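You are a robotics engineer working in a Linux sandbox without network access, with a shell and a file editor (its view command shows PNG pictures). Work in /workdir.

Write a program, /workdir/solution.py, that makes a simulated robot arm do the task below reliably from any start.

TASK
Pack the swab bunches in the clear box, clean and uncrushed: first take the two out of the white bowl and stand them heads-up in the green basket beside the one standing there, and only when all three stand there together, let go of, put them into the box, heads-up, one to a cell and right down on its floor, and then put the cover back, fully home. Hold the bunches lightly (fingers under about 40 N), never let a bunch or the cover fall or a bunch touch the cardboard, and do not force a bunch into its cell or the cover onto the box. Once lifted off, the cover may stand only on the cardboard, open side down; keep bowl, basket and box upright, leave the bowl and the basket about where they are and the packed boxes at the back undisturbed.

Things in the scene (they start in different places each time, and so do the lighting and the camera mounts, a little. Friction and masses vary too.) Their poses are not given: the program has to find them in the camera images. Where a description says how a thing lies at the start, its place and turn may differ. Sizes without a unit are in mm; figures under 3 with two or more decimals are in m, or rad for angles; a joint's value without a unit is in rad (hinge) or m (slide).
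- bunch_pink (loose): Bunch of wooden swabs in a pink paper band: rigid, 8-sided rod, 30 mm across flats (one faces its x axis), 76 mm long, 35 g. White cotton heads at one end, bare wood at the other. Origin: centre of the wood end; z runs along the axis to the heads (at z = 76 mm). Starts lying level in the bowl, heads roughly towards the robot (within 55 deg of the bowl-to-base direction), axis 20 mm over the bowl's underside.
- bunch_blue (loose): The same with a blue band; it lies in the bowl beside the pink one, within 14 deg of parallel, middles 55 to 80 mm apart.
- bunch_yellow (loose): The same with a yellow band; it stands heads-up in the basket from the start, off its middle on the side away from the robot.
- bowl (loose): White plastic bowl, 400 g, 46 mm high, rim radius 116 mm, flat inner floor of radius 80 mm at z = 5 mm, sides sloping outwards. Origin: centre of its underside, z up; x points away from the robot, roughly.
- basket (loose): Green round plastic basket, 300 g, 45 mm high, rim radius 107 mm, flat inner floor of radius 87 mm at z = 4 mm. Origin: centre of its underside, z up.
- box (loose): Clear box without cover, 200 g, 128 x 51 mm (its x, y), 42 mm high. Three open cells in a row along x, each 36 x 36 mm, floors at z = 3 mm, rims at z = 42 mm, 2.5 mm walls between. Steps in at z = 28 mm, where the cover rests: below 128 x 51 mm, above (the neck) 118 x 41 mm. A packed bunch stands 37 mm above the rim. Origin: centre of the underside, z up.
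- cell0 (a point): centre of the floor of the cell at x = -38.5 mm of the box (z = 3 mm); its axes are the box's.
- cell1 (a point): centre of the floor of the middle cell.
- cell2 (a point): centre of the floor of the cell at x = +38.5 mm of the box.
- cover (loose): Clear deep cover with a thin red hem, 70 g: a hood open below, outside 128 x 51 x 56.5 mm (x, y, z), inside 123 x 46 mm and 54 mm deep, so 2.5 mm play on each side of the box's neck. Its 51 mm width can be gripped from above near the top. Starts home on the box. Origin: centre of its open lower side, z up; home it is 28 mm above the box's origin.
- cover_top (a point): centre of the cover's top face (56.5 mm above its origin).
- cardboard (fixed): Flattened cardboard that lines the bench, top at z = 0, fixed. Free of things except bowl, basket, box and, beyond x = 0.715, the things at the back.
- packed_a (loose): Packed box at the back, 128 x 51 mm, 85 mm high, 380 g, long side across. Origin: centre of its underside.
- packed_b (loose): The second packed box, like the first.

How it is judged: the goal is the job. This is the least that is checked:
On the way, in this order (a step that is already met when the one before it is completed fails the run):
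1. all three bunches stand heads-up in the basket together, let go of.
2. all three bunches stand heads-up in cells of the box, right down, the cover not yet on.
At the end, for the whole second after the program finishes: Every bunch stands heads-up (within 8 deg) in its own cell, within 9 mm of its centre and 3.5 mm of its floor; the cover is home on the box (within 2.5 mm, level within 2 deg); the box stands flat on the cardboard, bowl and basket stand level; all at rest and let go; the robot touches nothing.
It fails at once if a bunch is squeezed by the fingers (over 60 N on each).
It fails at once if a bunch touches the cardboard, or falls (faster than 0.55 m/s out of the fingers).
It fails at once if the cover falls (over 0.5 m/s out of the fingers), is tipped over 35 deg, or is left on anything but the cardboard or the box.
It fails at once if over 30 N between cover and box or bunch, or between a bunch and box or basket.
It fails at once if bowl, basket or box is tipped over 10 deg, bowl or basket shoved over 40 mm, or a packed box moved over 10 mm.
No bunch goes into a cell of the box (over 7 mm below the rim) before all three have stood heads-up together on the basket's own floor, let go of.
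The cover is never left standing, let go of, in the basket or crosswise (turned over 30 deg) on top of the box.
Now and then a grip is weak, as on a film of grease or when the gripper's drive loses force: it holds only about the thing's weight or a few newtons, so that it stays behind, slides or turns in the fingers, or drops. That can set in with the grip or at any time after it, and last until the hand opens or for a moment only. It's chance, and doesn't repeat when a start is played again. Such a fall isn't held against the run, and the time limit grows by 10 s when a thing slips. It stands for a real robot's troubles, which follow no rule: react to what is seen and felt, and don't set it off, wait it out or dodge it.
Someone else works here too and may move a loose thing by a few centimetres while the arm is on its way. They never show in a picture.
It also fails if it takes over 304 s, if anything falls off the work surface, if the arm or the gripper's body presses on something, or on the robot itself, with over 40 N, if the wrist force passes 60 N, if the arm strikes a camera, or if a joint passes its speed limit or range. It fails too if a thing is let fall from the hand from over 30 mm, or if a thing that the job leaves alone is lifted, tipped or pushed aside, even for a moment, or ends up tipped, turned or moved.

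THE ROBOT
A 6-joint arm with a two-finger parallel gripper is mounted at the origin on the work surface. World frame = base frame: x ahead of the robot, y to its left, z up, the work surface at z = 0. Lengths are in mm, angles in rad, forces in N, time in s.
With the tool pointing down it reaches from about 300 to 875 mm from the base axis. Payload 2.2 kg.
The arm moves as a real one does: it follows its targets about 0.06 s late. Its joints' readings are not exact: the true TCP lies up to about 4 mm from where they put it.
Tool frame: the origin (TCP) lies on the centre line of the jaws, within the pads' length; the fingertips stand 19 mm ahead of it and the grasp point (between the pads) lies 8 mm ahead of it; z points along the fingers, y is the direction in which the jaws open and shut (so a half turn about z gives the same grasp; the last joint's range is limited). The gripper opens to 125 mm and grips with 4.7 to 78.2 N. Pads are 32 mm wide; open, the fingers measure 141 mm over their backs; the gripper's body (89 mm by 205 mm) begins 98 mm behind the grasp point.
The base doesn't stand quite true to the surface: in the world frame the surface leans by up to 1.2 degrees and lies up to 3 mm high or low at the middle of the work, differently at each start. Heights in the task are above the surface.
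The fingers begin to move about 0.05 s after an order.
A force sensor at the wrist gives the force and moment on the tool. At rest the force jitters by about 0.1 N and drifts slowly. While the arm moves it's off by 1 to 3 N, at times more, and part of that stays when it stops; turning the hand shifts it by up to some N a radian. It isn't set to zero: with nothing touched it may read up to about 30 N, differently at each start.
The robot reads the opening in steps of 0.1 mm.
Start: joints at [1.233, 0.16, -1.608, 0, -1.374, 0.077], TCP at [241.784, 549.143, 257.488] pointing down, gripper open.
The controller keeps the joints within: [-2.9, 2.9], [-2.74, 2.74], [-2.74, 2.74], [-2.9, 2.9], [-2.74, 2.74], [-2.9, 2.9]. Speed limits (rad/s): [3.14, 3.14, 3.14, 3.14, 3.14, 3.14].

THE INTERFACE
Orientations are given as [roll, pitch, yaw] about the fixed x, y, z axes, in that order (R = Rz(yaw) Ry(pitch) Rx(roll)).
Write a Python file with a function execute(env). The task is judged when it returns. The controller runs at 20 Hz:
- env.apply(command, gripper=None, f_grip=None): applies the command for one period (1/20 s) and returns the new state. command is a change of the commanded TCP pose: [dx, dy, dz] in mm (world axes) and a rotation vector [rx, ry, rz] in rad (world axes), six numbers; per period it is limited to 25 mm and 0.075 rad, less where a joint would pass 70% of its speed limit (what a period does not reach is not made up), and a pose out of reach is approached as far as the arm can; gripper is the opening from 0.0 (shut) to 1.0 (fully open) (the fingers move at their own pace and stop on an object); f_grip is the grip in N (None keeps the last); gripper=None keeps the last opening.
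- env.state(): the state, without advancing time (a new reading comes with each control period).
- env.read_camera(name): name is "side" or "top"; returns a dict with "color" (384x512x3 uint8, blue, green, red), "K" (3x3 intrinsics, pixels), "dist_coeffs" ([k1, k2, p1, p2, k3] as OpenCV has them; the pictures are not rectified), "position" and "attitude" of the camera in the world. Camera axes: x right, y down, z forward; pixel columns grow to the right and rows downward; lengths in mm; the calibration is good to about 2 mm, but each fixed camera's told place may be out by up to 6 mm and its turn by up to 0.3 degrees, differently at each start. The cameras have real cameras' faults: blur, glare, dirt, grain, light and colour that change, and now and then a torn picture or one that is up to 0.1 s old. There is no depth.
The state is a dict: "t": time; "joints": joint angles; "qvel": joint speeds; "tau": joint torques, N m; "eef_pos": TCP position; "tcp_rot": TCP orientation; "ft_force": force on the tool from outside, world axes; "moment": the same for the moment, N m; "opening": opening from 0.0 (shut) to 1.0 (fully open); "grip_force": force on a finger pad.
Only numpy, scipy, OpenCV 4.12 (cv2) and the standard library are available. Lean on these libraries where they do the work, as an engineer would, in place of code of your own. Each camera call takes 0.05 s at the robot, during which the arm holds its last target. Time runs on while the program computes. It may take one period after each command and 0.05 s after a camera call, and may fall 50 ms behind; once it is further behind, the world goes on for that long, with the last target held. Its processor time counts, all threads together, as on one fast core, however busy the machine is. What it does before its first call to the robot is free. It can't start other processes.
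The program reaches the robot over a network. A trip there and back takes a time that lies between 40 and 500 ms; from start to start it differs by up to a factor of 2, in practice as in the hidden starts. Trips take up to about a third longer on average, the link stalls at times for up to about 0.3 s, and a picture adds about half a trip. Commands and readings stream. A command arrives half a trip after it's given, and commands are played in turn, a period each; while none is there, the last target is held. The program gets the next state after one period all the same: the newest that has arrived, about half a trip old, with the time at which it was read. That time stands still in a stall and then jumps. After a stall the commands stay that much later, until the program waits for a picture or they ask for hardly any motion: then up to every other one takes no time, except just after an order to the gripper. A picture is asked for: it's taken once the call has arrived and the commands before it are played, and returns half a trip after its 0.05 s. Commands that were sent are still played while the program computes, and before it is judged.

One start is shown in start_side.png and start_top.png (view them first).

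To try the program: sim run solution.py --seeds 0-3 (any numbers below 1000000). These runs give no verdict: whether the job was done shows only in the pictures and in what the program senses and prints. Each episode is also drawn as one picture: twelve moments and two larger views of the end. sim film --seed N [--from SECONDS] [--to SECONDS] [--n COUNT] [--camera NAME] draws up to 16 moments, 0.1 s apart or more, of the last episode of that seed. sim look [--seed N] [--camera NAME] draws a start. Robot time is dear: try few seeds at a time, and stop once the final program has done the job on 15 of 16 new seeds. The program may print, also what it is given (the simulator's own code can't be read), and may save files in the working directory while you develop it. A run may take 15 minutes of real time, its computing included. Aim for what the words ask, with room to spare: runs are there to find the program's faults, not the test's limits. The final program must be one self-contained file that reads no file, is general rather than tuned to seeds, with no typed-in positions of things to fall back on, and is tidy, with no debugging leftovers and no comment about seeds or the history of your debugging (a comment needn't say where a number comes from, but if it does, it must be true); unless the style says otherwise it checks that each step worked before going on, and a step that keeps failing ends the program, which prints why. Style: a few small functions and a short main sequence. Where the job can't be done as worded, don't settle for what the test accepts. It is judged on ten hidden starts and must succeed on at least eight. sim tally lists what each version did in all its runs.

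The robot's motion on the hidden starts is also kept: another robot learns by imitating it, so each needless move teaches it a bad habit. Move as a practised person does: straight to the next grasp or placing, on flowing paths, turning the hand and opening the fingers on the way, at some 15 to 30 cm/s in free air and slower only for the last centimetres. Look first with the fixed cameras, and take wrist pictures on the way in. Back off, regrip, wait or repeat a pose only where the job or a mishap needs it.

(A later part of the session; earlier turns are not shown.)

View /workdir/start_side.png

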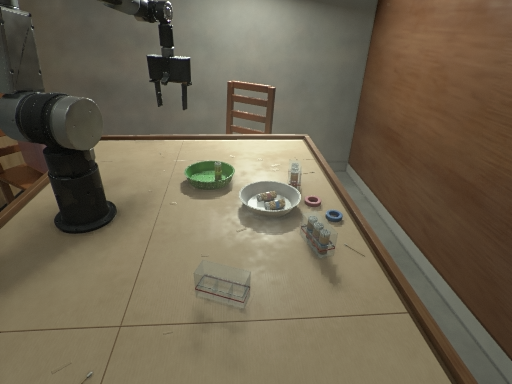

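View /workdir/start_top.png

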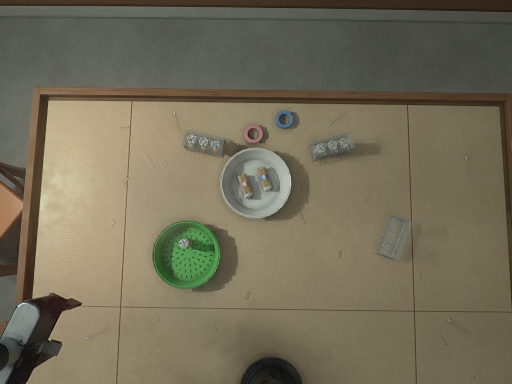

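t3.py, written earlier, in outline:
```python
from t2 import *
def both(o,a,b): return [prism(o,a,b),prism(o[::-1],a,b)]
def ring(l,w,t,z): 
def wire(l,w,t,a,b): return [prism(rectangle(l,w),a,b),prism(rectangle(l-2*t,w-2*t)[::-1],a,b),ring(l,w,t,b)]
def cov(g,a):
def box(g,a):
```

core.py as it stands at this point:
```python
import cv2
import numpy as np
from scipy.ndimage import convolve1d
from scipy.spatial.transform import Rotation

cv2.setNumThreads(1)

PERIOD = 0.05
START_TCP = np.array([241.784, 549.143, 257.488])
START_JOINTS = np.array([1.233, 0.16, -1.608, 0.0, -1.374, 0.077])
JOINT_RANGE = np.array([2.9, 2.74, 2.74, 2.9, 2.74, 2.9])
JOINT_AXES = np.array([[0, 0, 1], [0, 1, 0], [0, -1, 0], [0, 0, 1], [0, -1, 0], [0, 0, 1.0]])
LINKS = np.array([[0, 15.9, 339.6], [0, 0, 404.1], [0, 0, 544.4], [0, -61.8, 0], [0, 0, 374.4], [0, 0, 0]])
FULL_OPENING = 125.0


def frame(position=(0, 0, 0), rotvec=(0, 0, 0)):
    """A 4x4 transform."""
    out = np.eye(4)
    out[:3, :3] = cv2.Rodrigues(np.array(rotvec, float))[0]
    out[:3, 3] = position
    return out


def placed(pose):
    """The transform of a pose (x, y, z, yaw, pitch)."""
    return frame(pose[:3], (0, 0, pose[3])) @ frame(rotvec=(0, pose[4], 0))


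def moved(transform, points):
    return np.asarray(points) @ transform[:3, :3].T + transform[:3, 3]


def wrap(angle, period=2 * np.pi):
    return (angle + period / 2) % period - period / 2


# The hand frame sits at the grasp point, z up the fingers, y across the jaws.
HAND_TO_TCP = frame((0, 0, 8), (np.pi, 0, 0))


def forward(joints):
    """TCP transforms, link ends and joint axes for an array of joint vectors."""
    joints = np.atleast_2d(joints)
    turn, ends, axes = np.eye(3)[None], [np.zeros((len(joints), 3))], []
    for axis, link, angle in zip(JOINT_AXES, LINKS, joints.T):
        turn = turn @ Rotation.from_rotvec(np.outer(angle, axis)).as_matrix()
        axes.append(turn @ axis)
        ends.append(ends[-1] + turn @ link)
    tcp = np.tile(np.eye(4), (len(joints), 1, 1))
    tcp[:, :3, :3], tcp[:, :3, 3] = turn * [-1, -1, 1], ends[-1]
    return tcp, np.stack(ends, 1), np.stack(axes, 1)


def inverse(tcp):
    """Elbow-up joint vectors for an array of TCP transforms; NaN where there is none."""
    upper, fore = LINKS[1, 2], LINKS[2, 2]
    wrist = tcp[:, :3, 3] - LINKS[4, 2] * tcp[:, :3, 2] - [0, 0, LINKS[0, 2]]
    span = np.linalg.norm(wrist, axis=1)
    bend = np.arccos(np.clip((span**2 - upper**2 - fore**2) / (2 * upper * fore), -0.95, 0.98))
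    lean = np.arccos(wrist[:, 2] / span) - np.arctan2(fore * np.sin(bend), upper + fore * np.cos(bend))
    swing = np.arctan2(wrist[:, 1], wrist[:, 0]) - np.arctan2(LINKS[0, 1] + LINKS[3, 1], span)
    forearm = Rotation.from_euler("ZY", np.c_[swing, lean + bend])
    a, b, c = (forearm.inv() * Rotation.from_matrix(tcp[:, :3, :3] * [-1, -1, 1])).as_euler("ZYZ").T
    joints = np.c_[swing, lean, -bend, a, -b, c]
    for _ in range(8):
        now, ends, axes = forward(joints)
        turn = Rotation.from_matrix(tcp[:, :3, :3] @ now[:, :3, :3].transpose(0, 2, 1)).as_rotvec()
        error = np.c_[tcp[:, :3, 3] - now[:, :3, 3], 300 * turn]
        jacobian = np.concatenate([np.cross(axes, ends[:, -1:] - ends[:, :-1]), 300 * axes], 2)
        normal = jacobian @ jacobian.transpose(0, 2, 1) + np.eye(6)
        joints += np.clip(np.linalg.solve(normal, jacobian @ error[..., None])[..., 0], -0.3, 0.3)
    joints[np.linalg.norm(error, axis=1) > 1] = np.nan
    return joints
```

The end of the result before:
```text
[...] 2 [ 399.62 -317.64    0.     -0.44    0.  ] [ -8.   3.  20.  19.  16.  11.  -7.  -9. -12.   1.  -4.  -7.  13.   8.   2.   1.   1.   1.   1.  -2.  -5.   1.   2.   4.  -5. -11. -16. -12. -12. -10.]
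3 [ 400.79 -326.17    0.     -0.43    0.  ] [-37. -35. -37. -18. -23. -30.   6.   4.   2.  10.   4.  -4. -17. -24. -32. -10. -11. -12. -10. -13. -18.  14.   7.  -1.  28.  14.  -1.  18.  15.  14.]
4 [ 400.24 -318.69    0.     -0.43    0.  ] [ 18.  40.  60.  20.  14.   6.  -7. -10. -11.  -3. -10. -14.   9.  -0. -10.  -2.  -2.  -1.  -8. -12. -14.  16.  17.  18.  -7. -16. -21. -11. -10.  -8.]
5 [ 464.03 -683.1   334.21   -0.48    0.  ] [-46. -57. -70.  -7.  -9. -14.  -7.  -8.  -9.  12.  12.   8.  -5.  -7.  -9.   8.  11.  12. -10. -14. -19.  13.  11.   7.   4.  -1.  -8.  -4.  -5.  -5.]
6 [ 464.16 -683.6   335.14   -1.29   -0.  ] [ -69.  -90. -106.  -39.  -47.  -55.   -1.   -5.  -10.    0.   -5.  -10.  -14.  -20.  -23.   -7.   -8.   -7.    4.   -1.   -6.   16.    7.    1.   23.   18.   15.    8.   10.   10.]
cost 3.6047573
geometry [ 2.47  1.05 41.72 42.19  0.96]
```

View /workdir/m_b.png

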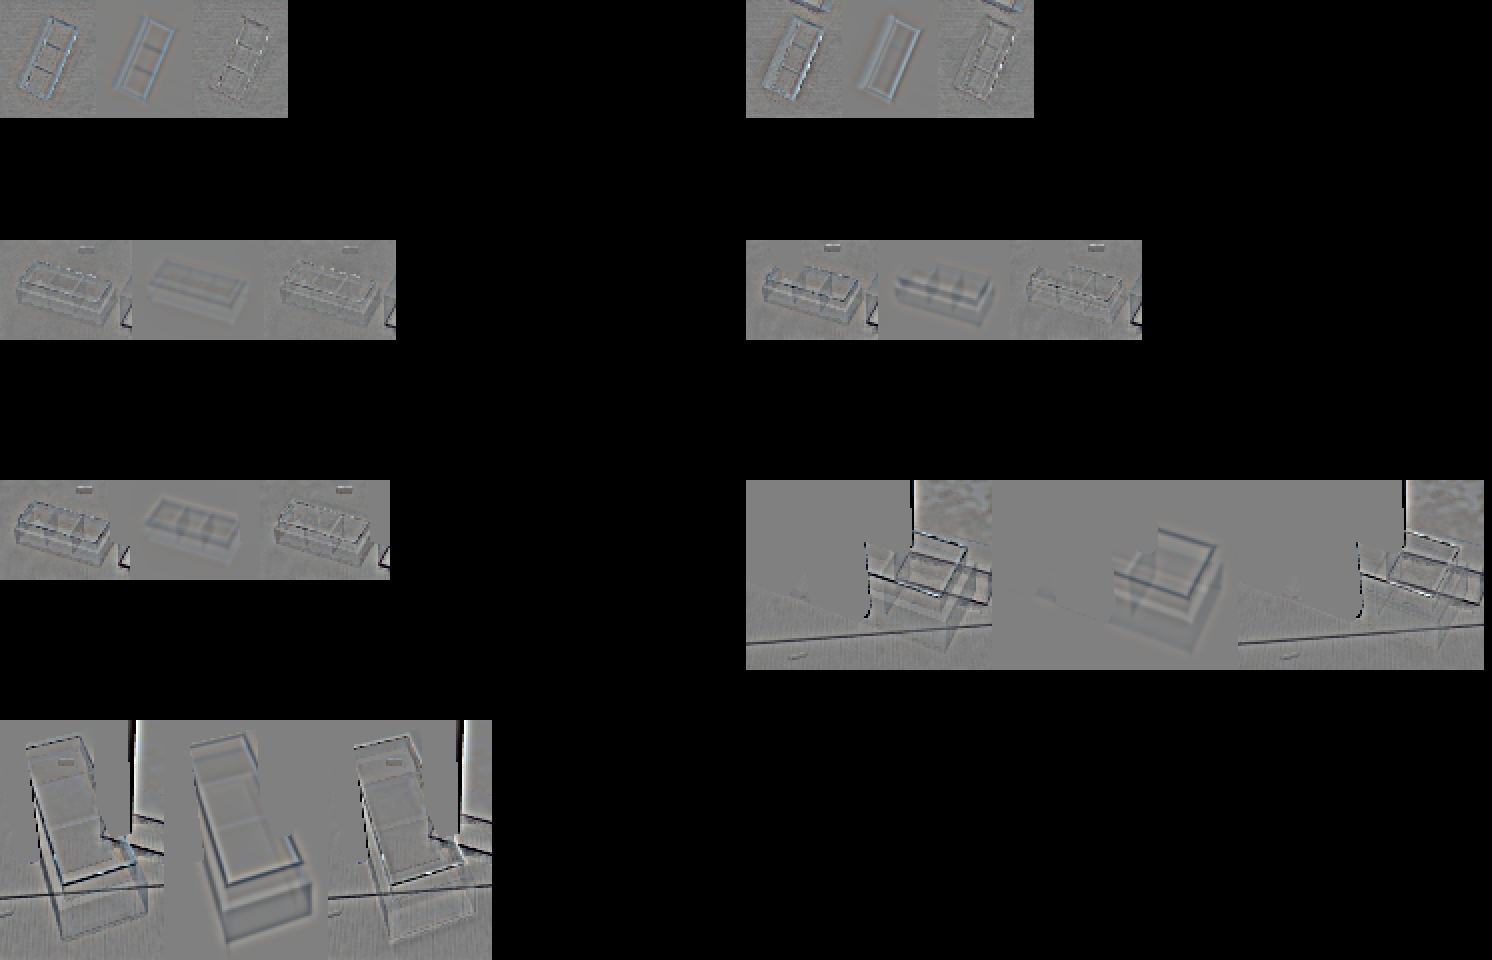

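```bash
cd /workdir; cat > t4.py <<'E'
from t3 import *
it=[]
for k,z in((15,-45),(17,-45),(19,-47),(21,-50)):
    s=pics[k][2];h=cal.hand(s['joints']);v=View('side',pics[k][1],cal);e=Rotation.from_matrix(h[:3,:3]).as_euler('ZYX');w=s['opening']*125
    sh=fingers([31.5,31.5,7,9.5,-11,.4],w);hid=body(h)[:1]
    p,_=search([v],sh,np.r_[h[:3,3],e[:2]],15,[e[0]],hid,step=1.5);g={};p,_,_=fit(v,sh,p,[5,5,0,0,0],hid,dbg=g);print(k,p[:3]-h[:3,3]);h=placed(p)
    it.append((v,h,[0,0,z,0,0],[0,2,3,4],fing(h,w),0))
def cov1(g,a):
    o=rectangle(128,51);e,t,z1=g[:3]
    return Shape(0,(1,(-30,-50,-10),*wire(128+e,51+e,t,0,z1)),(.5,(6,2,-3),prism(o,0,56.5),lid(o,56.5)))
geo(it,cov1,[.4,1,2.5,.6],'m_a.png')
it=[]
for k,p in((18,(393.5,-329)),(22,(393.5,-329)),(23,(400.7,-326)),(25,(400.7,-326)),(21,(400.7,-326))):
    v=View(pics[k][0],pics[k][1],cal);s=pics[k][2];h=cal.hand(s['joints']);hid=fing(h,s['opening']*125)
    it.append((v,np.eye(4),np.r_[p,0,-.445,0],[0,1,3],hid,0))
geo(it,box,[.4,1,41,42.3,.55],'m_b.png')
a=cv2.imread('m_a.png');b=cv2.imread('m_b.png');b=cv2.resize(np.clip((b-128.)*2+128,0,255).astype('uint8'),None,fx=1.4,fy=1.4)
sheet([a,b],'m_a.png',1,1)
E
OMP_NUM_THREADS=1 python3 t4.py
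```

View /workdir/m_a.png

```text
15 [2.11 2.19 0.  ]
17 [2.31 2.75 0.  ]
19 [ 3.66 -0.95  0.  ]
21 [3.3  1.43 0.  ]
0 [ -0.13   0.   -46.24   0.01  -0.  ] [-76. -86. -71. -28. -32. -34.]
1 [ -0.43   0.   -46.22   0.01  -0.  ] [-107. -123. -109.  -32.  -36.  -39.]
2 [ -0.09   0.   -50.61   0.02   0.  ] [-106. -127. -115.  -51.  -52.  -51.]
3 [ -0.82   0.   -50.29  -0.    -0.01] [-113. -127. -116.   10.    7.    3.]
cost 2.1390545
geometry [0.98 0.01 4.92 0.5 ]
0 [ 393.47 -328.68    0.     -0.45    0.  ] [-74. -75. -68.   3.  -6. -16.  16.   1. -14.  23.  21.  14.  40.  24.   8.  -6.  -3.   4.  -5.  -7.  -8. -14. -28. -42. 165. 157. 130.   6.   2.  -3.]
1 [ 393.79 -328.42    0.     -0.45    0.  ] [ -99. -105.  -99.   13.    5.   -4.   29.   16.    3.   30.   28.   21.   60.   53.   41.  -11.   -9.   -3.   -3.   -5.   -6.   12.   -1.  -15.  212.  216.  191.   11.    6.   -1.]
2 [ 400.78 -326.89    0.     -0.44    0.  ] [-21. -25. -30.  -9. -12. -15.   3.   2.  -1.  15.  11.   5.  -5.  -9. -11.  -7.  -8.  -8.  -3.  -6.  -8.  16.  12.   6.  64.  60.  58.  12.  10.   7.]
3 [ 400.77 -326.52    0.     -0.43    0.  ] [-39. -43. -50. -15. -19. -25.   0.  -2.  -5.  11.   5.  -2.  -9. -15. -20.  -6.  -7.  -7. -10. -13. -18.  14.   7.  -1.  88.  82.  80.  14.  11.   9.]
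4 [ 401.14 -327.18    0.     -0.44    0.  ] [-33. -40. -47. -19. -25. -23.   1.  -2.  -6.  14.   5.  -2. -12. -19. -19.  -9. -10.  -7. -12. -16. -17.  10.   2.  -7.  74.  68.  68.  17.  14.   8.]
cost 2.3012948
geometry [ 5.27  6.5  41.2  41.11  0.95]
```

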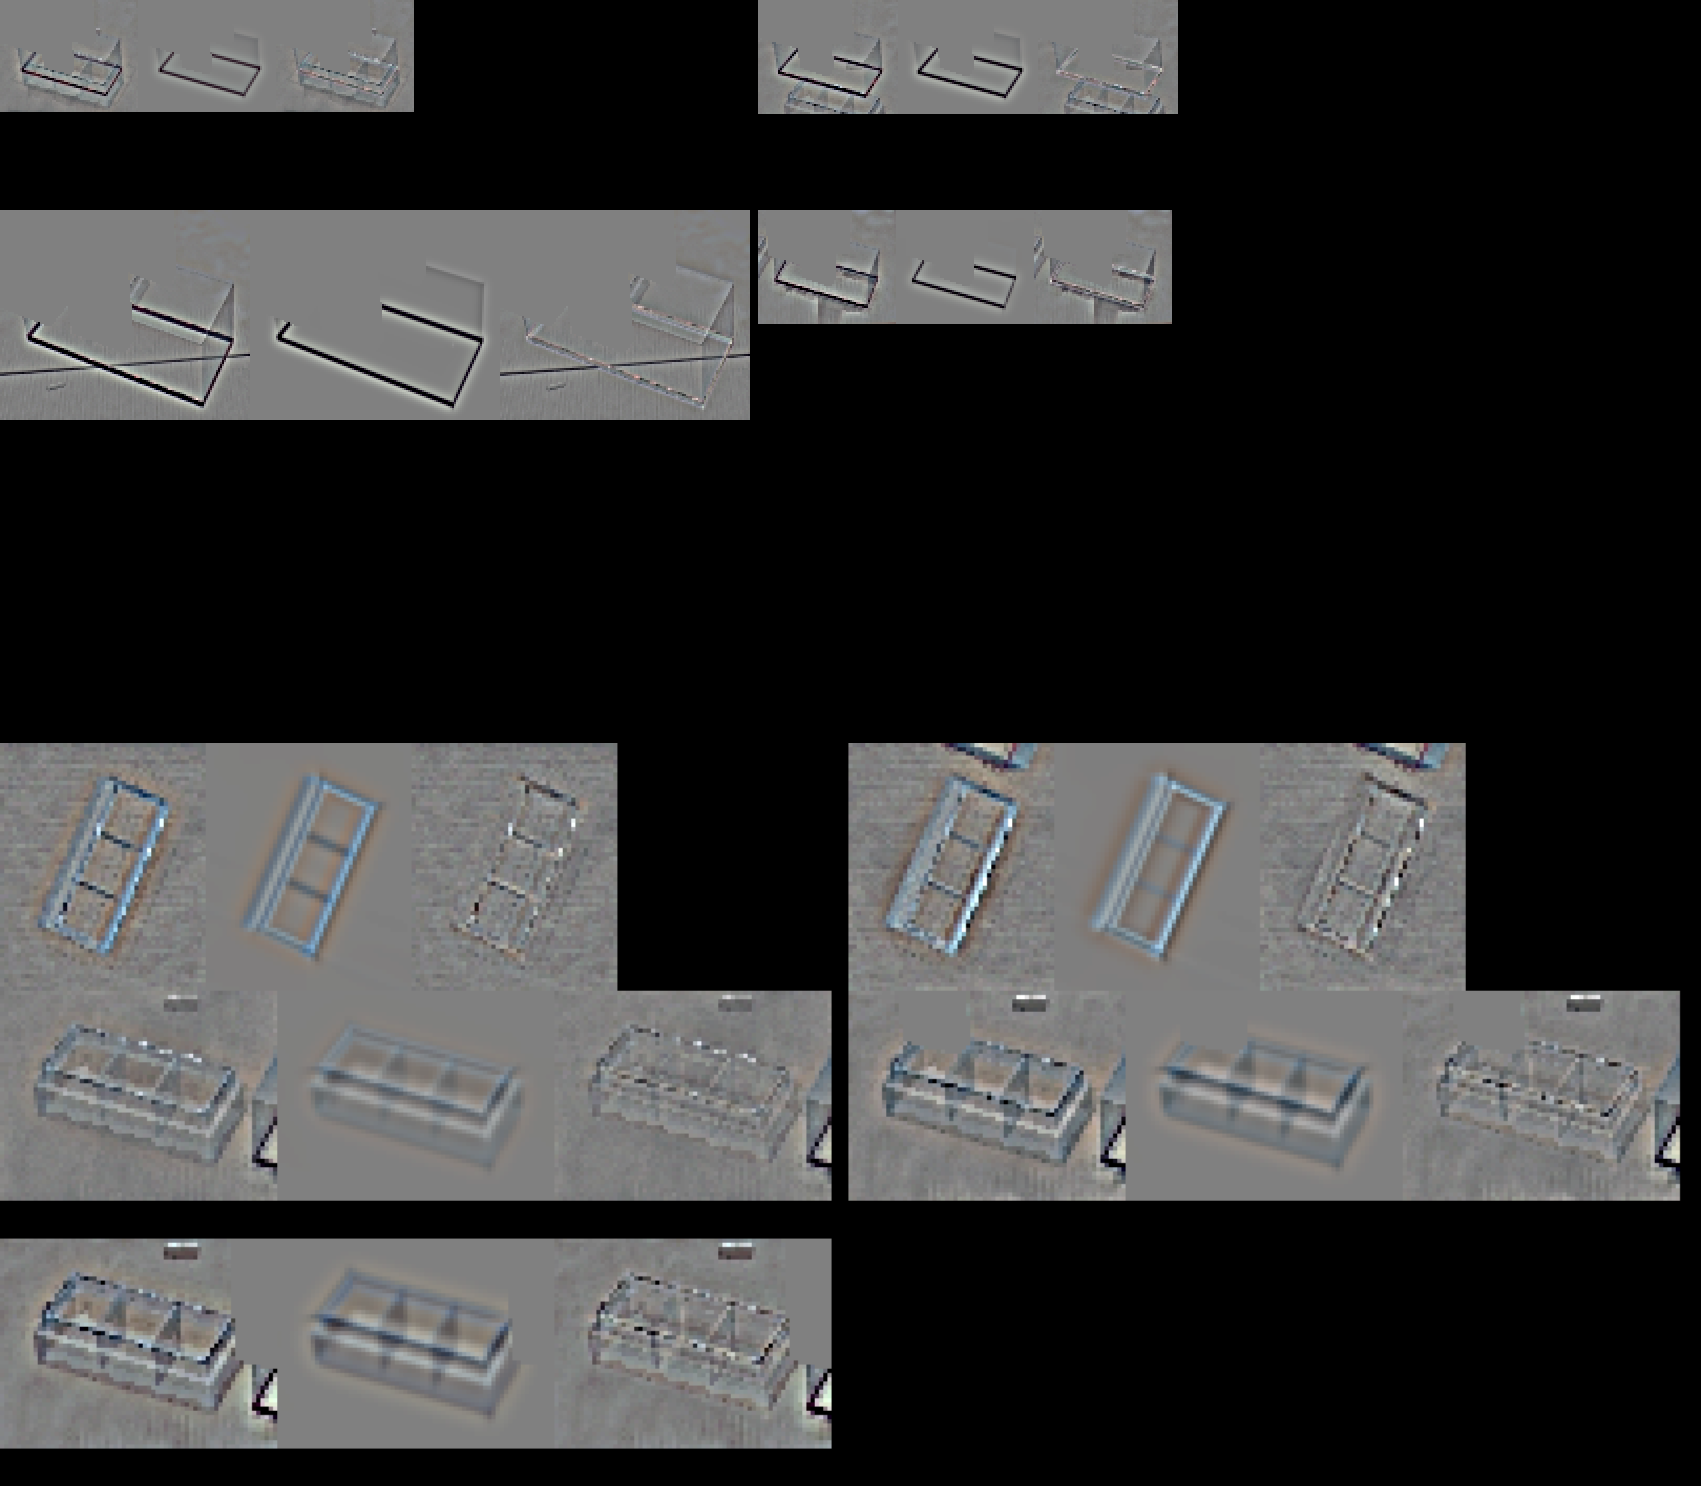

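```bash
cd /workdir; python3 - <<'E'
import pickle,numpy as np
log,pics=pickle.load(open('/workdir/data/ex2.pkl','rb'))
print([(round(s['t'],2),round(s['opening']*125,1),round(s['grip_force'],1)) for c,g,f,s in log if 34<s['t']<37 and abs(s['grip_force']-10)>.2])
E
cat > solution.py <<'E'
"""Stand the swab bunches in the basket, pack them into the clear box and put its cover back.

Poses are (x, y, z, yaw, pitch) in the frame of the work surface, in mm and rad. Things are found by
matching drawings of their shapes to the pictures. Sightings of the fingers, sightings of one thing
in both cameras, and touches refine the cameras' poses, the lean of the surface and the joint offsets.
"""
import cv2
import numpy as np
from scipy.ndimage import convolve1d
from scipy.spatial.transform import Rotation

cv2.setNumThreads(1)

PERIOD = 0.05
START_JOINTS = np.array([1.233, 0.16, -1.608, 0.0, -1.374, 0.077])
JOINT_RANGE = np.array([2.9, 2.74, 2.74, 2.9, 2.74, 2.9])
JOINT_AXES = np.array([[0, 0, 1], [0, 1, 0], [0, -1, 0], [0, 0, 1], [0, -1, 0], [0, 0, 1.0]])
LINKS = np.array([[0, 15.9, 339.6], [0, 0, 404.1], [0, 0, 544.4], [0, -61.8, 0], [0, 0, 374.4], [0, 0, 0]])
FULL_OPENING = 125.0

FAST, NEAR, FEEL = 270.0, 110.0, 9.0  # mm/s in free air, close to things, feeling for contact
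FIRM, LIGHT = 16.0, 9.0  # grips in N; a light grip gives way before anything is forced
TRAVEL_Z = 165.0  # grasp point height at which a held thing clears everything
BACK_X = 715.0  # the packed boxes stand beyond this
TALLEST = 85.0
BOWL_FLOOR, BASKET_FLOOR, CELL_FLOOR, CELL_RIM, SHOULDER = 5.0, 4.0, 3.0, 42.0, 28.0
HALF_BUNCH, CELL_PITCH = 38.0, 38.5
TRIES = 5
UP = np.array([0, 0, 1.0, 0, 0])


class Mishap(Exception):
    """A step did not go as planned."""


# ---------------------------------------------------------------------------------------- geometry

def frame(position=(0, 0, 0), rotvec=(0, 0, 0)):
    out = np.eye(4)
    out[:3, :3], out[:3, 3] = cv2.Rodrigues(np.array(rotvec, float))[0], position
    return out


def placed(poses):
    """The 4x4 transform of a pose, or of each pose in an array."""
    poses = np.asarray(poses, float)
    out = np.tile(np.eye(4), (*poses.shape[:-1], 1, 1))
    out[..., :3, :3], out[..., :3, 3] = Rotation.from_euler("ZY", poses[..., 3:]).as_matrix(), poses[..., :3]
    return out


def moved(transform, points):
    return np.asarray(points) @ transform[:3, :3].T + transform[:3, 3]


def compose(pose, local):
    """The pose of something that sits at `local` (not yawed) in the frame of `pose`."""
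    return np.r_[moved(placed(pose), local[:3]), pose[3], pose[4] + local[4]]


def hand_for(pose, in_hand):
    """The hand pose that brings a thing held at `in_hand` to `pose`."""
    hand = np.r_[0, 0, 0, pose[3], pose[4] - in_hand[4]]
    return np.r_[pose[:3] - moved(placed(hand), in_hand[:3]), hand[3:]]


def at_height(pose, z):
    return np.r_[pose[:2], z, pose[3:]]


def wrap(angle, period=2 * np.pi):
    return (angle + period / 2) % period - period / 2


def distance(a, b):
    return np.hypot(*(a[:2] - b[:2]))


# The hand frame sits at the grasp point, with z up the fingers and y across the jaws.
HAND_TO_TCP = frame((0, 0, 8), (np.pi, 0, 0))


def forward(joints):
    """TCP transforms, link ends and joint axes for an array of joint vectors."""
    joints = np.atleast_2d(joints)
    turns = Rotation.from_rotvec((joints[..., None] * JOINT_AXES).reshape(-1, 3)).as_matrix().reshape(-1, 6, 3, 3)
    for i in range(1, 6):
        turns[:, i] = turns[:, i - 1] @ turns[:, i]
    ends = np.cumsum(turns @ LINKS[..., None], axis=1)[..., 0]
    tcp = np.tile(np.eye(4), (len(joints), 1, 1))
    tcp[:, :3, :3], tcp[:, :3, 3] = turns[:, -1] * [-1, -1, 1], ends[:, -1]
    return tcp, ends, (turns @ JOINT_AXES[..., None])[..., 0]


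def inverse(tcp):
    """Elbow-up joint vectors for an array of TCP transforms, NaN where there is none."""
    upper, fore = LINKS[1, 2], LINKS[2, 2]
    wrist = tcp[:, :3, 3] - LINKS[4, 2] * tcp[:, :3, 2] - [0, 0, LINKS[0, 2]]
    span = np.linalg.norm(wrist, axis=1)
    bend = np.arccos(np.clip((span**2 - upper**2 - fore**2) / (2 * upper * fore), -0.95, 0.98))
    lean = np.arccos(wrist[:, 2] / span) - np.arctan2(fore * np.sin(bend), upper + fore * np.cos(bend))
    swing = np.arctan2(wrist[:, 1], wrist[:, 0]) - np.arctan2(LINKS[0, 1] + LINKS[3, 1], span)
    forearm = Rotation.from_euler("ZY", np.c_[swing, lean + bend])
    hand = (forearm.inv() * Rotation.from_matrix(tcp[:, :3, :3] * [-1, -1, 1])).as_euler("ZYZ")
    joints = np.c_[swing, lean, -bend, hand * [1, -1, 1]]
    for _ in range(7):  # Newton steps take care of the sideways offsets
        now, ends, axes = forward(joints)
        turn = Rotation.from_matrix(tcp[:, :3, :3] @ now[:, :3, :3].transpose(0, 2, 1)).as_rotvec()
        error = np.c_[tcp[:, :3, 3] - now[:, :3, 3], 300 * turn]
        slopes = np.concatenate([np.cross(axes, ends[:, -1:] - ends + forward_links(ends)), 300 * axes], 2)
        step = np.linalg.solve(slopes @ slopes.transpose(0, 2, 1) + np.eye(6), slopes @ error[..., None])
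        joints += np.clip(step[..., 0], -0.3, 0.3)
    joints[np.linalg.norm(error, axis=1) > 1] = np.nan
    return joints


def forward_links(ends):
    return np.diff(ends, axis=1, prepend=0)


# ------------------------------------------------------------------------------------------ shapes

def rectangle(length, width, x=0.0, y=0.0):
    return np.array([[1, 1], [-1, 1], [-1, -1], [1, -1]]) * [length / 2, width / 2] + [x, y]


def circle(radius, sides=16):
    angles = (np.arange(sides) + 0.5) * 2 * np.pi / sides
    return radius * np.c_[np.cos(angles), np.sin(angles)]


def wall(outline, low, high, top=None):
    """Outward-facing quads from an outline at z = low to the same, or `top`, at z = high."""
    a = np.c_[outline, np.full(len(outline), low)]
    b = np.c_[outline if top is None else top, np.full(len(outline), high)]
    return np.stack([a, np.roll(a, -1, 0), np.roll(b, -1, 0), b], 1)


def lid(outline, z):
    """Upward-facing quads that fill an outline with an even number of corners."""
    corners = np.c_[outline, np.full(len(outline), z)]
    return np.array([corners[[i, i + 1, -i - 2, -i - 1]] for i in range(len(corners) // 2 - 1)])


def band(length, width, thick, low, high):
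    """A rectangular hoop: its outside, inside and top."""
    outer, inner = rectangle(length, width), rectangle(length - 2 * thick, width - 2 * thick)
    return np.concatenate([wall(outer, low, high), wall(inner[::-1], low, high), wall(outer, high, high, inner)])


class Shape:
    """Layers of quads, each with a typical BGR colour; `level` is the height of its main marks."""

    def __init__(self, level, *layers):
        faces = [np.concatenate(parts) for _, *parts in layers]
        self.level = level
        self.colours = np.array([colour for colour, *_ in layers], np.float32)
        self.paint = np.repeat(np.eye(len(layers), dtype=np.float32), [len(f) for f in faces], axis=0)
        self.points, quads = np.unique(np.concatenate(faces).reshape(-1, 3), axis=0, return_inverse=True)
        self.quads = quads.reshape(-1, 4)


def bunch_shape(colour):
    """A bunch about its middle: wood, band and cotton."""
    rod = circle(15.8, 8)
    return Shape(0, ((60, 95, 125), wall(rod, -38, -12), wall(rod, 2, 26), lid(rod[::-1], -38)),
                 (colour, wall(rod, -12, 2)), ((150, 150, 150), wall(rod, 26, 38), lid(rod, 38)))


def finger_shape(opening):
    faces = []
    for side in (-1, 1):
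        tip, root = (rectangle(31.5, thick, y=side * (opening + thick + 0.8) / 2) for thick in (6.6, 9.1))
        faces += [wall(tip, -11, 60, root), lid(tip[::-1], -11)]
    return Shape(-5, ((-70, -85, -100), *faces))


def cover_layers(z):
    outline = rectangle(128, 51)
    return [((-50, -60, -35), band(129, 52, 1, z, z + 4)), ((8, 3, -4), wall(outline, z, z + 56.5)),
            ((5, 2, -2), wall(outline[::-1], z, z + 56.5)), ((6, 3, -2), lid(outline, z + 56.5))]


def box_layers():
    outline, neck, tint = rectangle(128, 51), rectangle(118, 41), (3, -3, -11)
    return [((-10, -22, -36), band(119, 42, 2, 41, 42)),
            (tint, wall(outline, 0, 28)), (tint, wall(neck, 28, 42)), (tint, wall(outline, 28, 28, neck)),
            ((0, -2, -5), wall(neck[::-1], 3, 42)),
            ((-4, -7, -11), *[quads for x in (-19.25, 19.25) for quads in
                              (wall(rectangle(2.5, 36, x), 3, 42)[1::2], lid(rectangle(2.5, 36, x), 42))])]


# Bunches have true colours and are matched against their ground; the others' colours are contrasts.
BUNCHES = {"pink": bunch_shape((110, 95, 150)), "blue": bunch_shape((140, 100, 70)),
           "yellow": bunch_shape((40, 120, 135))}
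WHITE, GREEN, CARDBOARD = np.array([[125, 125, 125], [65, 125, 60], [85, 103, 120]], np.float32)
BASKET = Shape(45, ((-15, 15, -65), lid(circle(109), 45)), ((-40, -15, -80), wall(circle(90), 0, 45, circle(109))))
BOWL = Shape(46, ((50, 35, 20), lid(circle(118), 46)), ((10, -5, -20), wall(circle(85), 0, 46, circle(118))))
COVER, OPEN_BOX = Shape(2, *cover_layers(0)), Shape(35, *box_layers())
CLOSED_BOX = Shape(30, *cover_layers(SHOULDER), *box_layers())


def hand_blocks(opening):
    """Corner points of the gripper's body, its wrist, the finger carriers and the two fingers."""
    blocks = [wall(rectangle(56, 206), 97, 190), wall(rectangle(90, 50, x=-17), 105, 200),
              wall(circle(36, 8), 190, 380), wall(rectangle(46, opening + 84), 83, 98),
              *[wall(rectangle(32, 9, y=side * (opening + 9) / 2), -11, 85) for side in (-1, 1)]]
    return [block[:, ::3].reshape(-1, 3) for block in blocks]


# ------------------------------------------------------------------------------------------ vision

class Calibration:
    """Kalman filter over the errors of the two camera poses, the base's stance and the joint readings."""

    SIGMA = np.r_[np.tile([3.5] * 3 + [0.003] * 3, 2), 0.01, 0.01, 6, [0.002] * 6]

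    def __init__(self):
        self.errors, self.cov = np.zeros(len(self.SIGMA)), np.diag(self.SIGMA**2)

    def base(self):
        return frame((0, 0, self.errors[14]), (*self.errors[12:14], 0))

    def camera(self, name, told):
        error = self.errors[:6] if name == "top" else self.errors[6:12]
        return self.base() @ told @ frame(error[:3], error[3:])

    def hand(self, joints):
        return self.base() @ forward(joints + self.errors[15:])[0][0] @ np.linalg.inv(HAND_TO_TCP)

    def joints_for(self, poses):
        return inverse(np.linalg.inv(self.base()) @ placed(poses) @ HAND_TO_TCP) - self.errors[15:]

    def observe(self, mismatch, cov):
        """Learn that mismatch() is zero to within cov, unless that is too unlikely."""
        now, slopes = np.atleast_1d(mismatch()), []
        for i, step in enumerate(self.SIGMA / 10):
            self.errors[i] += step
            slopes.append((mismatch() - now) / step)
            self.errors[i] -= step
        slopes = np.array(slopes).T
        spread = slopes @ self.cov @ slopes.T + cov
        if now @ np.linalg.solve(spread, now) < 14:
            gain = self.cov @ slopes.T @ np.linalg.inv(spread)
            self.errors -= gain @ now
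            self.cov -= gain @ slopes @ self.cov
        return now, spread


class View:
    """One picture with its camera model."""

    def __init__(self, name, shot, calibration):
        self.name, self.calibration, self.image = name, calibration, shot["color"].astype(np.float32)
        self.K, self.distortion = np.array(shot["K"]), np.array(shot["dist_coeffs"])
        self.told = frame(shot["position"], Rotation.from_euler("xyz", shot["attitude"]).as_rotvec())

    def camera(self):
        return self.calibration.camera(self.name, self.told)

    def project(self, points):
        local = moved(np.linalg.inv(self.camera()), np.atleast_2d(points))
        local[:, :2] = np.clip(local[:, :2], -1.2 * local[:, 2:], 1.2 * local[:, 2:])
        return cv2.projectPoints(local, np.zeros(3), np.zeros(3), self.K, self.distortion)[0][:, 0]

    def on_level(self, pixel, z):
        """The x and y of the point at height z that a pixel shows."""
        camera = self.camera()
        ray = camera[:3, :3] @ np.r_[cv2.undistortPoints(pixel[None], self.K, self.distortion).ravel(), 1]
        return (camera[:3, 3] + ray * (z - camera[2, 3]) / ray[2])[:2]

    def level_grid(self, corner, z, size, step):
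        """The pixels that show a level grid, x along its columns and y along its rows."""
        grid = np.linalg.inv(self.camera())[:3] @ [[step, 0, corner[0]], [0, step, corner[1]], [0, 0, z], [0, 0, 1]]
        return cv2.initUndistortRectifyMap(self.K, self.distortion, np.linalg.inv(grid), np.eye(3),
                                           tuple(map(int, size)), cv2.CV_32FC2)[0]

    def free_of(self, solids):
        """1 where the picture shows none of the convex solids, else 0."""
        clear = np.ones(self.image.shape[:2], np.uint8)
        for points in solids:
            cv2.fillConvexPoly(clear, cv2.convexHull(self.project(points).round().astype(np.int32)), 0)
        return cv2.erode(clear, np.ones((3, 3))).astype(np.float32)

    def draw(self, shape, transform, pixels, blur=0.65):
        """How far each layer of a shape covers each of the pixels, with soft edges."""
        quads = self.project(moved(transform, shape.points))[shape.quads]
        sides = np.roll(quads, -1, 1) - quads
        facing = sides[:, 0, 0] * sides[:, 1, 1] - sides[:, 0, 1] * sides[:, 1, 0] < -0.1
        quads, sides = quads[facing], sides[facing]
        inward = sides[..., ::-1] * [1, -1] / np.linalg.norm(sides, axis=2, keepdims=True) * 0.85 / blur
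        offset = (inward * quads).sum(2).T.astype(np.float32)[..., None]
        inside = np.tanh(inward.transpose(1, 0, 2).astype(np.float32) @ pixels.reshape(-1, 2).T - offset)
        cover = np.maximum(inside[0] + inside[2], 0) * np.maximum(inside[1] + inside[3], 0) / 4
        return np.minimum(cover.T @ shape.paint[facing], 1).reshape(*pixels.shape[:2], -1)


def detail(planes, clear, scale):
    """Image planes less their local mean, and zero where they are not clear."""
    mean = cv2.GaussianBlur(planes * clear[..., None], (0, 0), scale).reshape(planes.shape)
    return (planes - mean / (cv2.GaussianBlur(clear, (0, 0), scale)[..., None] + 1e-4)) * clear[..., None]


def whitener(colours):
    """The colour transform that evens out clutter and grain."""
    colours = colours.reshape(-1, 3)
    return np.linalg.cholesky(np.linalg.inv(colours.T @ colours / len(colours) + 0.5 * np.eye(3))).astype(np.float32)


def match(view, clear, shape, poses, reach, ground=0, step=3.0):
    """Scores [pose, y, x] of a shape at each of the poses, shifted over a grid of +-reach."""
    half, level = np.ceil(np.broadcast_to(reach, 2) / step).astype(int), poses[0][2] + shape.level
    eye, transforms = view.camera()[:3, 3], placed(poses)
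    rays = np.concatenate([moved(transform, shape.points) for transform in transforms]) - eye
    outline = (eye + rays * (level - eye[2]) / rays[:, 2:])[:, :2]
    corner = outline.min(0) - 12
    size = np.ceil((outline.max(0) + 12 - corner) / step).astype(int)
    pixels = view.level_grid(corner - half * step, level, size + 2 * half, step)
    clear = cv2.remap(clear, pixels, None, cv2.INTER_LINEAR)
    image = detail(cv2.GaussianBlur(cv2.remap(view.image, pixels, None, cv2.INTER_LINEAR), (0, 0), 0.7), clear, 4)
    white = whitener(image)
    image = image @ white
    image /= np.sqrt(1 + cv2.GaussianBlur((image**2).sum(2), (0, 0), 3) / 3)[..., None]
    window = np.ascontiguousarray(pixels[half[1]:half[1] + size[1], half[0]:half[0] + size[0]])
    scores = []
    for transform in transforms:
        drawing = view.draw(shape, transform, window, 0.9) @ (shape.colours - ground) @ white
        drawing = detail(drawing, np.ones(window.shape[:2], np.float32), 4)
        scores.append(cv2.matchTemplate(image, drawing, cv2.TM_CCORR) / np.linalg.norm(drawing))
    return np.array(scores)


def best_of(scores, poses, step=3.0):
    """The pose with the highest score from match(), and that score."""
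    k, row, column = np.unravel_index(np.argmax(scores), scores.shape)
    shift = (np.array([column, row]) - np.array(scores.shape[:0:-1]) // 2) * step
    return poses[k] + np.r_[shift, 0, 0, 0], scores[k, row, column]


def fit(view, clear, shape, pose, free, base=np.eye(4)):
    """Refine the `free` parts of a pose, with unknown layer colours. Returns it and its information matrix."""
    outline = view.project(moved(base @ placed(pose), shape.points))
    pixels = np.dstack(np.meshgrid(*map(np.arange, np.floor(outline.min(0)) - 5, outline.max(0) + 6)))
    pixels = pixels.astype(np.float32)
    clear = cv2.remap(clear, pixels, None, cv2.INTER_NEAREST)
    seen = clear.ravel() > 0
    image = detail(cv2.remap(view.image, pixels, None, cv2.INTER_NEAREST), clear, 2.5).reshape(-1, 3)[seen]

    def layers(at):
        return detail(view.draw(shape, base @ placed(at), pixels), clear, 2.5).reshape(len(seen), -1)[seen]

    scale = np.array([1, 1, 1, 0.02, 0.02])[free]
    pose, weight, damping = np.array(pose, float), np.ones((len(image), 1)), np.diag(0.03 / scale**2)
    for round_ in range(5):
        drawn = layers(pose)
        if round_ in (0, 2):
            changes = np.array([(layers(pose + np.eye(5)[i] * s / 3) - drawn) * 3 / s for i, s in zip(free, scale)])
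        basis = drawn * weight
        solver = np.linalg.solve(basis.T @ basis + 1e-2 * np.eye(basis.shape[1]), basis.T)
        colours = solver @ (image * weight)
        rest = image - drawn @ colours
        white = whitener(rest * weight)
        slopes = changes @ (colours @ white) * weight
        slopes = (slopes - basis @ (solver @ slopes)).reshape(len(free), -1)
        info = slopes @ slopes.T / 4 + damping
        pose[free] += np.linalg.solve(info, slopes @ (rest @ white * weight).ravel() / 4)
        weight = (1 + ((rest @ white)**2).sum(1, keepdims=True) / 20)**-0.5
    return pose, info


class Sighting:
    """A thing seen in one view, kept as a pixel so that it gains from later calibration."""

    def __init__(self, view, shape, pose, info):
        self.view, self.level, self.yaw = view, pose[2] + shape.level, pose[3]
        self.pixel = view.project(np.r_[pose[:2], self.level])[0]
        slopes = np.array([view.on_level(self.pixel + step, self.level) - pose[:2] for step in np.eye(2)])
        self.cov = np.diag([0, 0, 0.005**2 if len(info) > 2 else 1.0])
        self.cov[:2, :2] += 0.15**2 * slopes.T @ slopes
        self.cov[:len(info), :len(info)] += 2 * np.linalg.inv(info)

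    def xy(self):
        return self.view.on_level(self.pixel, self.level)


class Thing:
    def __init__(self, name, shape, pose):
        self.name, self.shape, self.pose, self.sightings = name, shape, np.array(pose, float), []

    def put(self, pose):
        self.pose, self.sightings = np.array(pose, float), []

    def solid(self):
        return moved(placed(self.pose), self.shape.points)

    def is_round(self):
        return self.shape in (BOWL, BASKET) or self.name in BUNCHES and abs(self.pose[4]) < 0.5

    def merge(self):
        """Set the pose from the sightings, the newer counting for more."""
        if self.sightings:
            weights = [np.linalg.inv(s.cov) * 0.75**age for age, s in enumerate(self.sightings[::-1])]
            total = sum(w @ np.r_[s.xy(), s.yaw] for w, s in zip(weights, self.sightings[::-1]))
            self.pose[[0, 1, 3]] = np.linalg.solve(sum(weights), total)

    def gap(self, points):
        """How far points keep from the upright box around the thing."""
        low = self.solid().max(0)[2]
        local = moved(np.linalg.inv(placed(self.pose)), points)
        half = np.abs(self.shape.points).max(0)
        if self.is_round():
            return np.maximum(np.hypot(local[..., 0], local[..., 1]) - half[0], points[..., 2] - low)
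        return np.maximum((np.abs(local[..., :2]) - half[:2]).max(-1), points[..., 2] - low)


# ------------------------------------------------------------------------------------------- robot

class Robot:
    def __init__(self, env):
        self.env, self.state, self.calibration = env, env.state(), Calibration()
        self.joints, self.turn = START_JOINTS, np.array([START_JOINTS[0] - START_JOINTS[5], 0])
        self.opening, self.force, self.held_width = FULL_OPENING, LIGHT, None

    def pose(self):
        """The commanded pose of the hand."""
        return np.r_[self.calibration.hand(self.joints)[:3, 3], self.turn]

    def hand(self):
        """The measured transform of the hand."""
        return self.calibration.hand(self.state["joints"])

    def width(self):
        return self.state["opening"] * FULL_OPENING

    def send(self, row=None):
        """Play one period of a path (six joints, yaw, pitch), or hold still for one."""
        row = np.r_[self.joints, self.turn] if row is None else row
        old, new = forward([self.joints, row[:6]])[0]
        command = np.r_[new[:3, 3] - old[:3, 3], Rotation.from_matrix(new[:3, :3] @ old[:3, :3].T).as_rotvec()]
        self.state = self.env.apply(command, self.opening / FULL_OPENING, self.force)
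        self.joints, self.turn = row[:6], row[6:]

    def plan(self, legs):
        """A smooth path, a row for each period, along legs of (hand pose, speed) with rounded corners."""
        poses, speeds = [self.pose()], []
        for pose, speed in legs:
            count = 1 + int(np.abs((pose - poses[-1]) * [1, 1, 1, 200, 200]).max() / 15)
            poses += list(np.linspace(poses[-1], pose, count + 1)[1:])
            speeds += [speed] * count
        poses = np.array(poses)
        joints = np.r_[[self.joints], self.calibration.joints_for(poses[1:])]
        if not (np.abs(joints) < JOINT_RANGE - 0.03).all():
            raise Mishap("the way there is out of reach")
        steps = np.diff(poses, axis=0)
        times = np.max([np.linalg.norm(steps[:, :3], axis=1) / speeds, np.linalg.norm(steps[:, 3:], axis=1) / 1.2,
                        np.abs(np.diff(joints, axis=0)).max(1) / 1.3], axis=0)
        times = np.r_[0, np.cumsum(times + 1e-6)]
        ticks = np.arange(-3, times[-1] / PERIOD + 5) * PERIOD
        path = np.array([np.interp(ticks, times, column) for column in np.c_[joints, poses[:, 3:]].T]).T
        return convolve1d(path, np.hanning(11) / np.hanning(11).sum(), axis=0, mode="nearest")

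    def move(self, *legs, opening=None):
        """Follow the legs; set a new opening once under way; brake if what is held gets lost."""
        path = self.plan(legs)
        for i, row in enumerate(path):
            if opening is not None and i >= len(path) // 3:
                self.opening = opening
            self.send(row)
            if self.has_lost_hold():
                for share in (0.8, 0.6, 0.4, 0.2):
                    self.send(np.r_[self.joints, self.turn] + share * (row - path[max(i - 1, 0)]))
                raise Mishap("it slipped out of the fingers")

    def travel(self, goal, *first_legs, height=TRAVEL_Z, opening=None):
        """Go up, over and down to a pose in one movement."""
        start = first_legs[-1][0] if first_legs else self.pose()
        self.move(*first_legs, (at_height(start, max(start[2], height)), FAST),
                  (at_height(goal, max(goal[2], height)), FAST), (goal, FAST), opening=opening)

    def lower(self, *legs, feel_from=-np.inf):
        """Follow the legs down until something is touched, and say whether it was.

        Below the height `feel_from` the command stays so little ahead of the arm that the delay
        of the link cannot build up much force.
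        """
        path, rest = self.plan(legs), self.state["ft_force"][2]
        heights = [self.calibration.hand(row[:6])[2, 3] for row in path]
        i = waited = 0
        while waited < 7:
            z = self.hand()[2, 3]
            if self.state["ft_force"][2] - rest > (3 if z < feel_from + 2 else 5):
                self.joints_before_touch = self.state["joints"]
                self.send(self.plan([(at_height(self.pose(), z - 0.3), FAST)])[-1])
                return True
            if i < len(path) and heights[i] > min(z, feel_from) - 2.5:
                self.send(path[i])
                i += 1
            else:
                self.send()
                waited += i == len(path)
            if self.has_lost_hold():
                raise Mishap("it slipped out of the fingers")
        return False

    def has_lost_hold(self):
        return self.held_width is not None and self.width() < self.held_width - 5

    def wait_for(self, condition, periods=25):
        for _ in range(periods):
            if condition():
                return True
            self.send()
        return False

    def grip(self, width, force):
        self.opening, self.force = 0.0, force
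        firm = self.wait_for(lambda: self.state["grip_force"] > 0.7 * force or self.width() < width - 5)
        if not firm or not -3 < self.width() - width < 5:
            raise Mishap(f"poor grip: {self.width():.0f} mm, {self.state['grip_force']:.0f} N")
        self.held_width = width

    def release(self, opening):
        self.opening, self.held_width = opening, None
        self.wait_for(lambda: self.width() > opening - 6)

    def picture(self, name):
        view = View(name, self.env.read_camera(name), self.calibration)
        self.state = self.env.state()
        return view

    def solids(self, joints=None):
        """Convex solids around the arm and the hand; the last two are the fingers."""
        joints = self.state["joints"] if joints is None else joints
        ends = forward(joints)[1][0]
        ball = np.concatenate([wall(circle(1, 8), -0.4, 0.4).reshape(-1, 3)[::2], [[0, 0, 1], [0, 0, -1]]])
        arm = [np.r_[ends[i] + r * ball, ends[i + 1] + s * ball] for i, r, s in ((0, 130, 90), (1, 70, 50), (2, 62, 52))]
        return arm + [moved(self.calibration.hand(joints), block) for block in hand_blocks(self.width())]
E
```

```text
[(34.65, 50.9, 5.9), (34.69, 50.9, 5.4)]
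```

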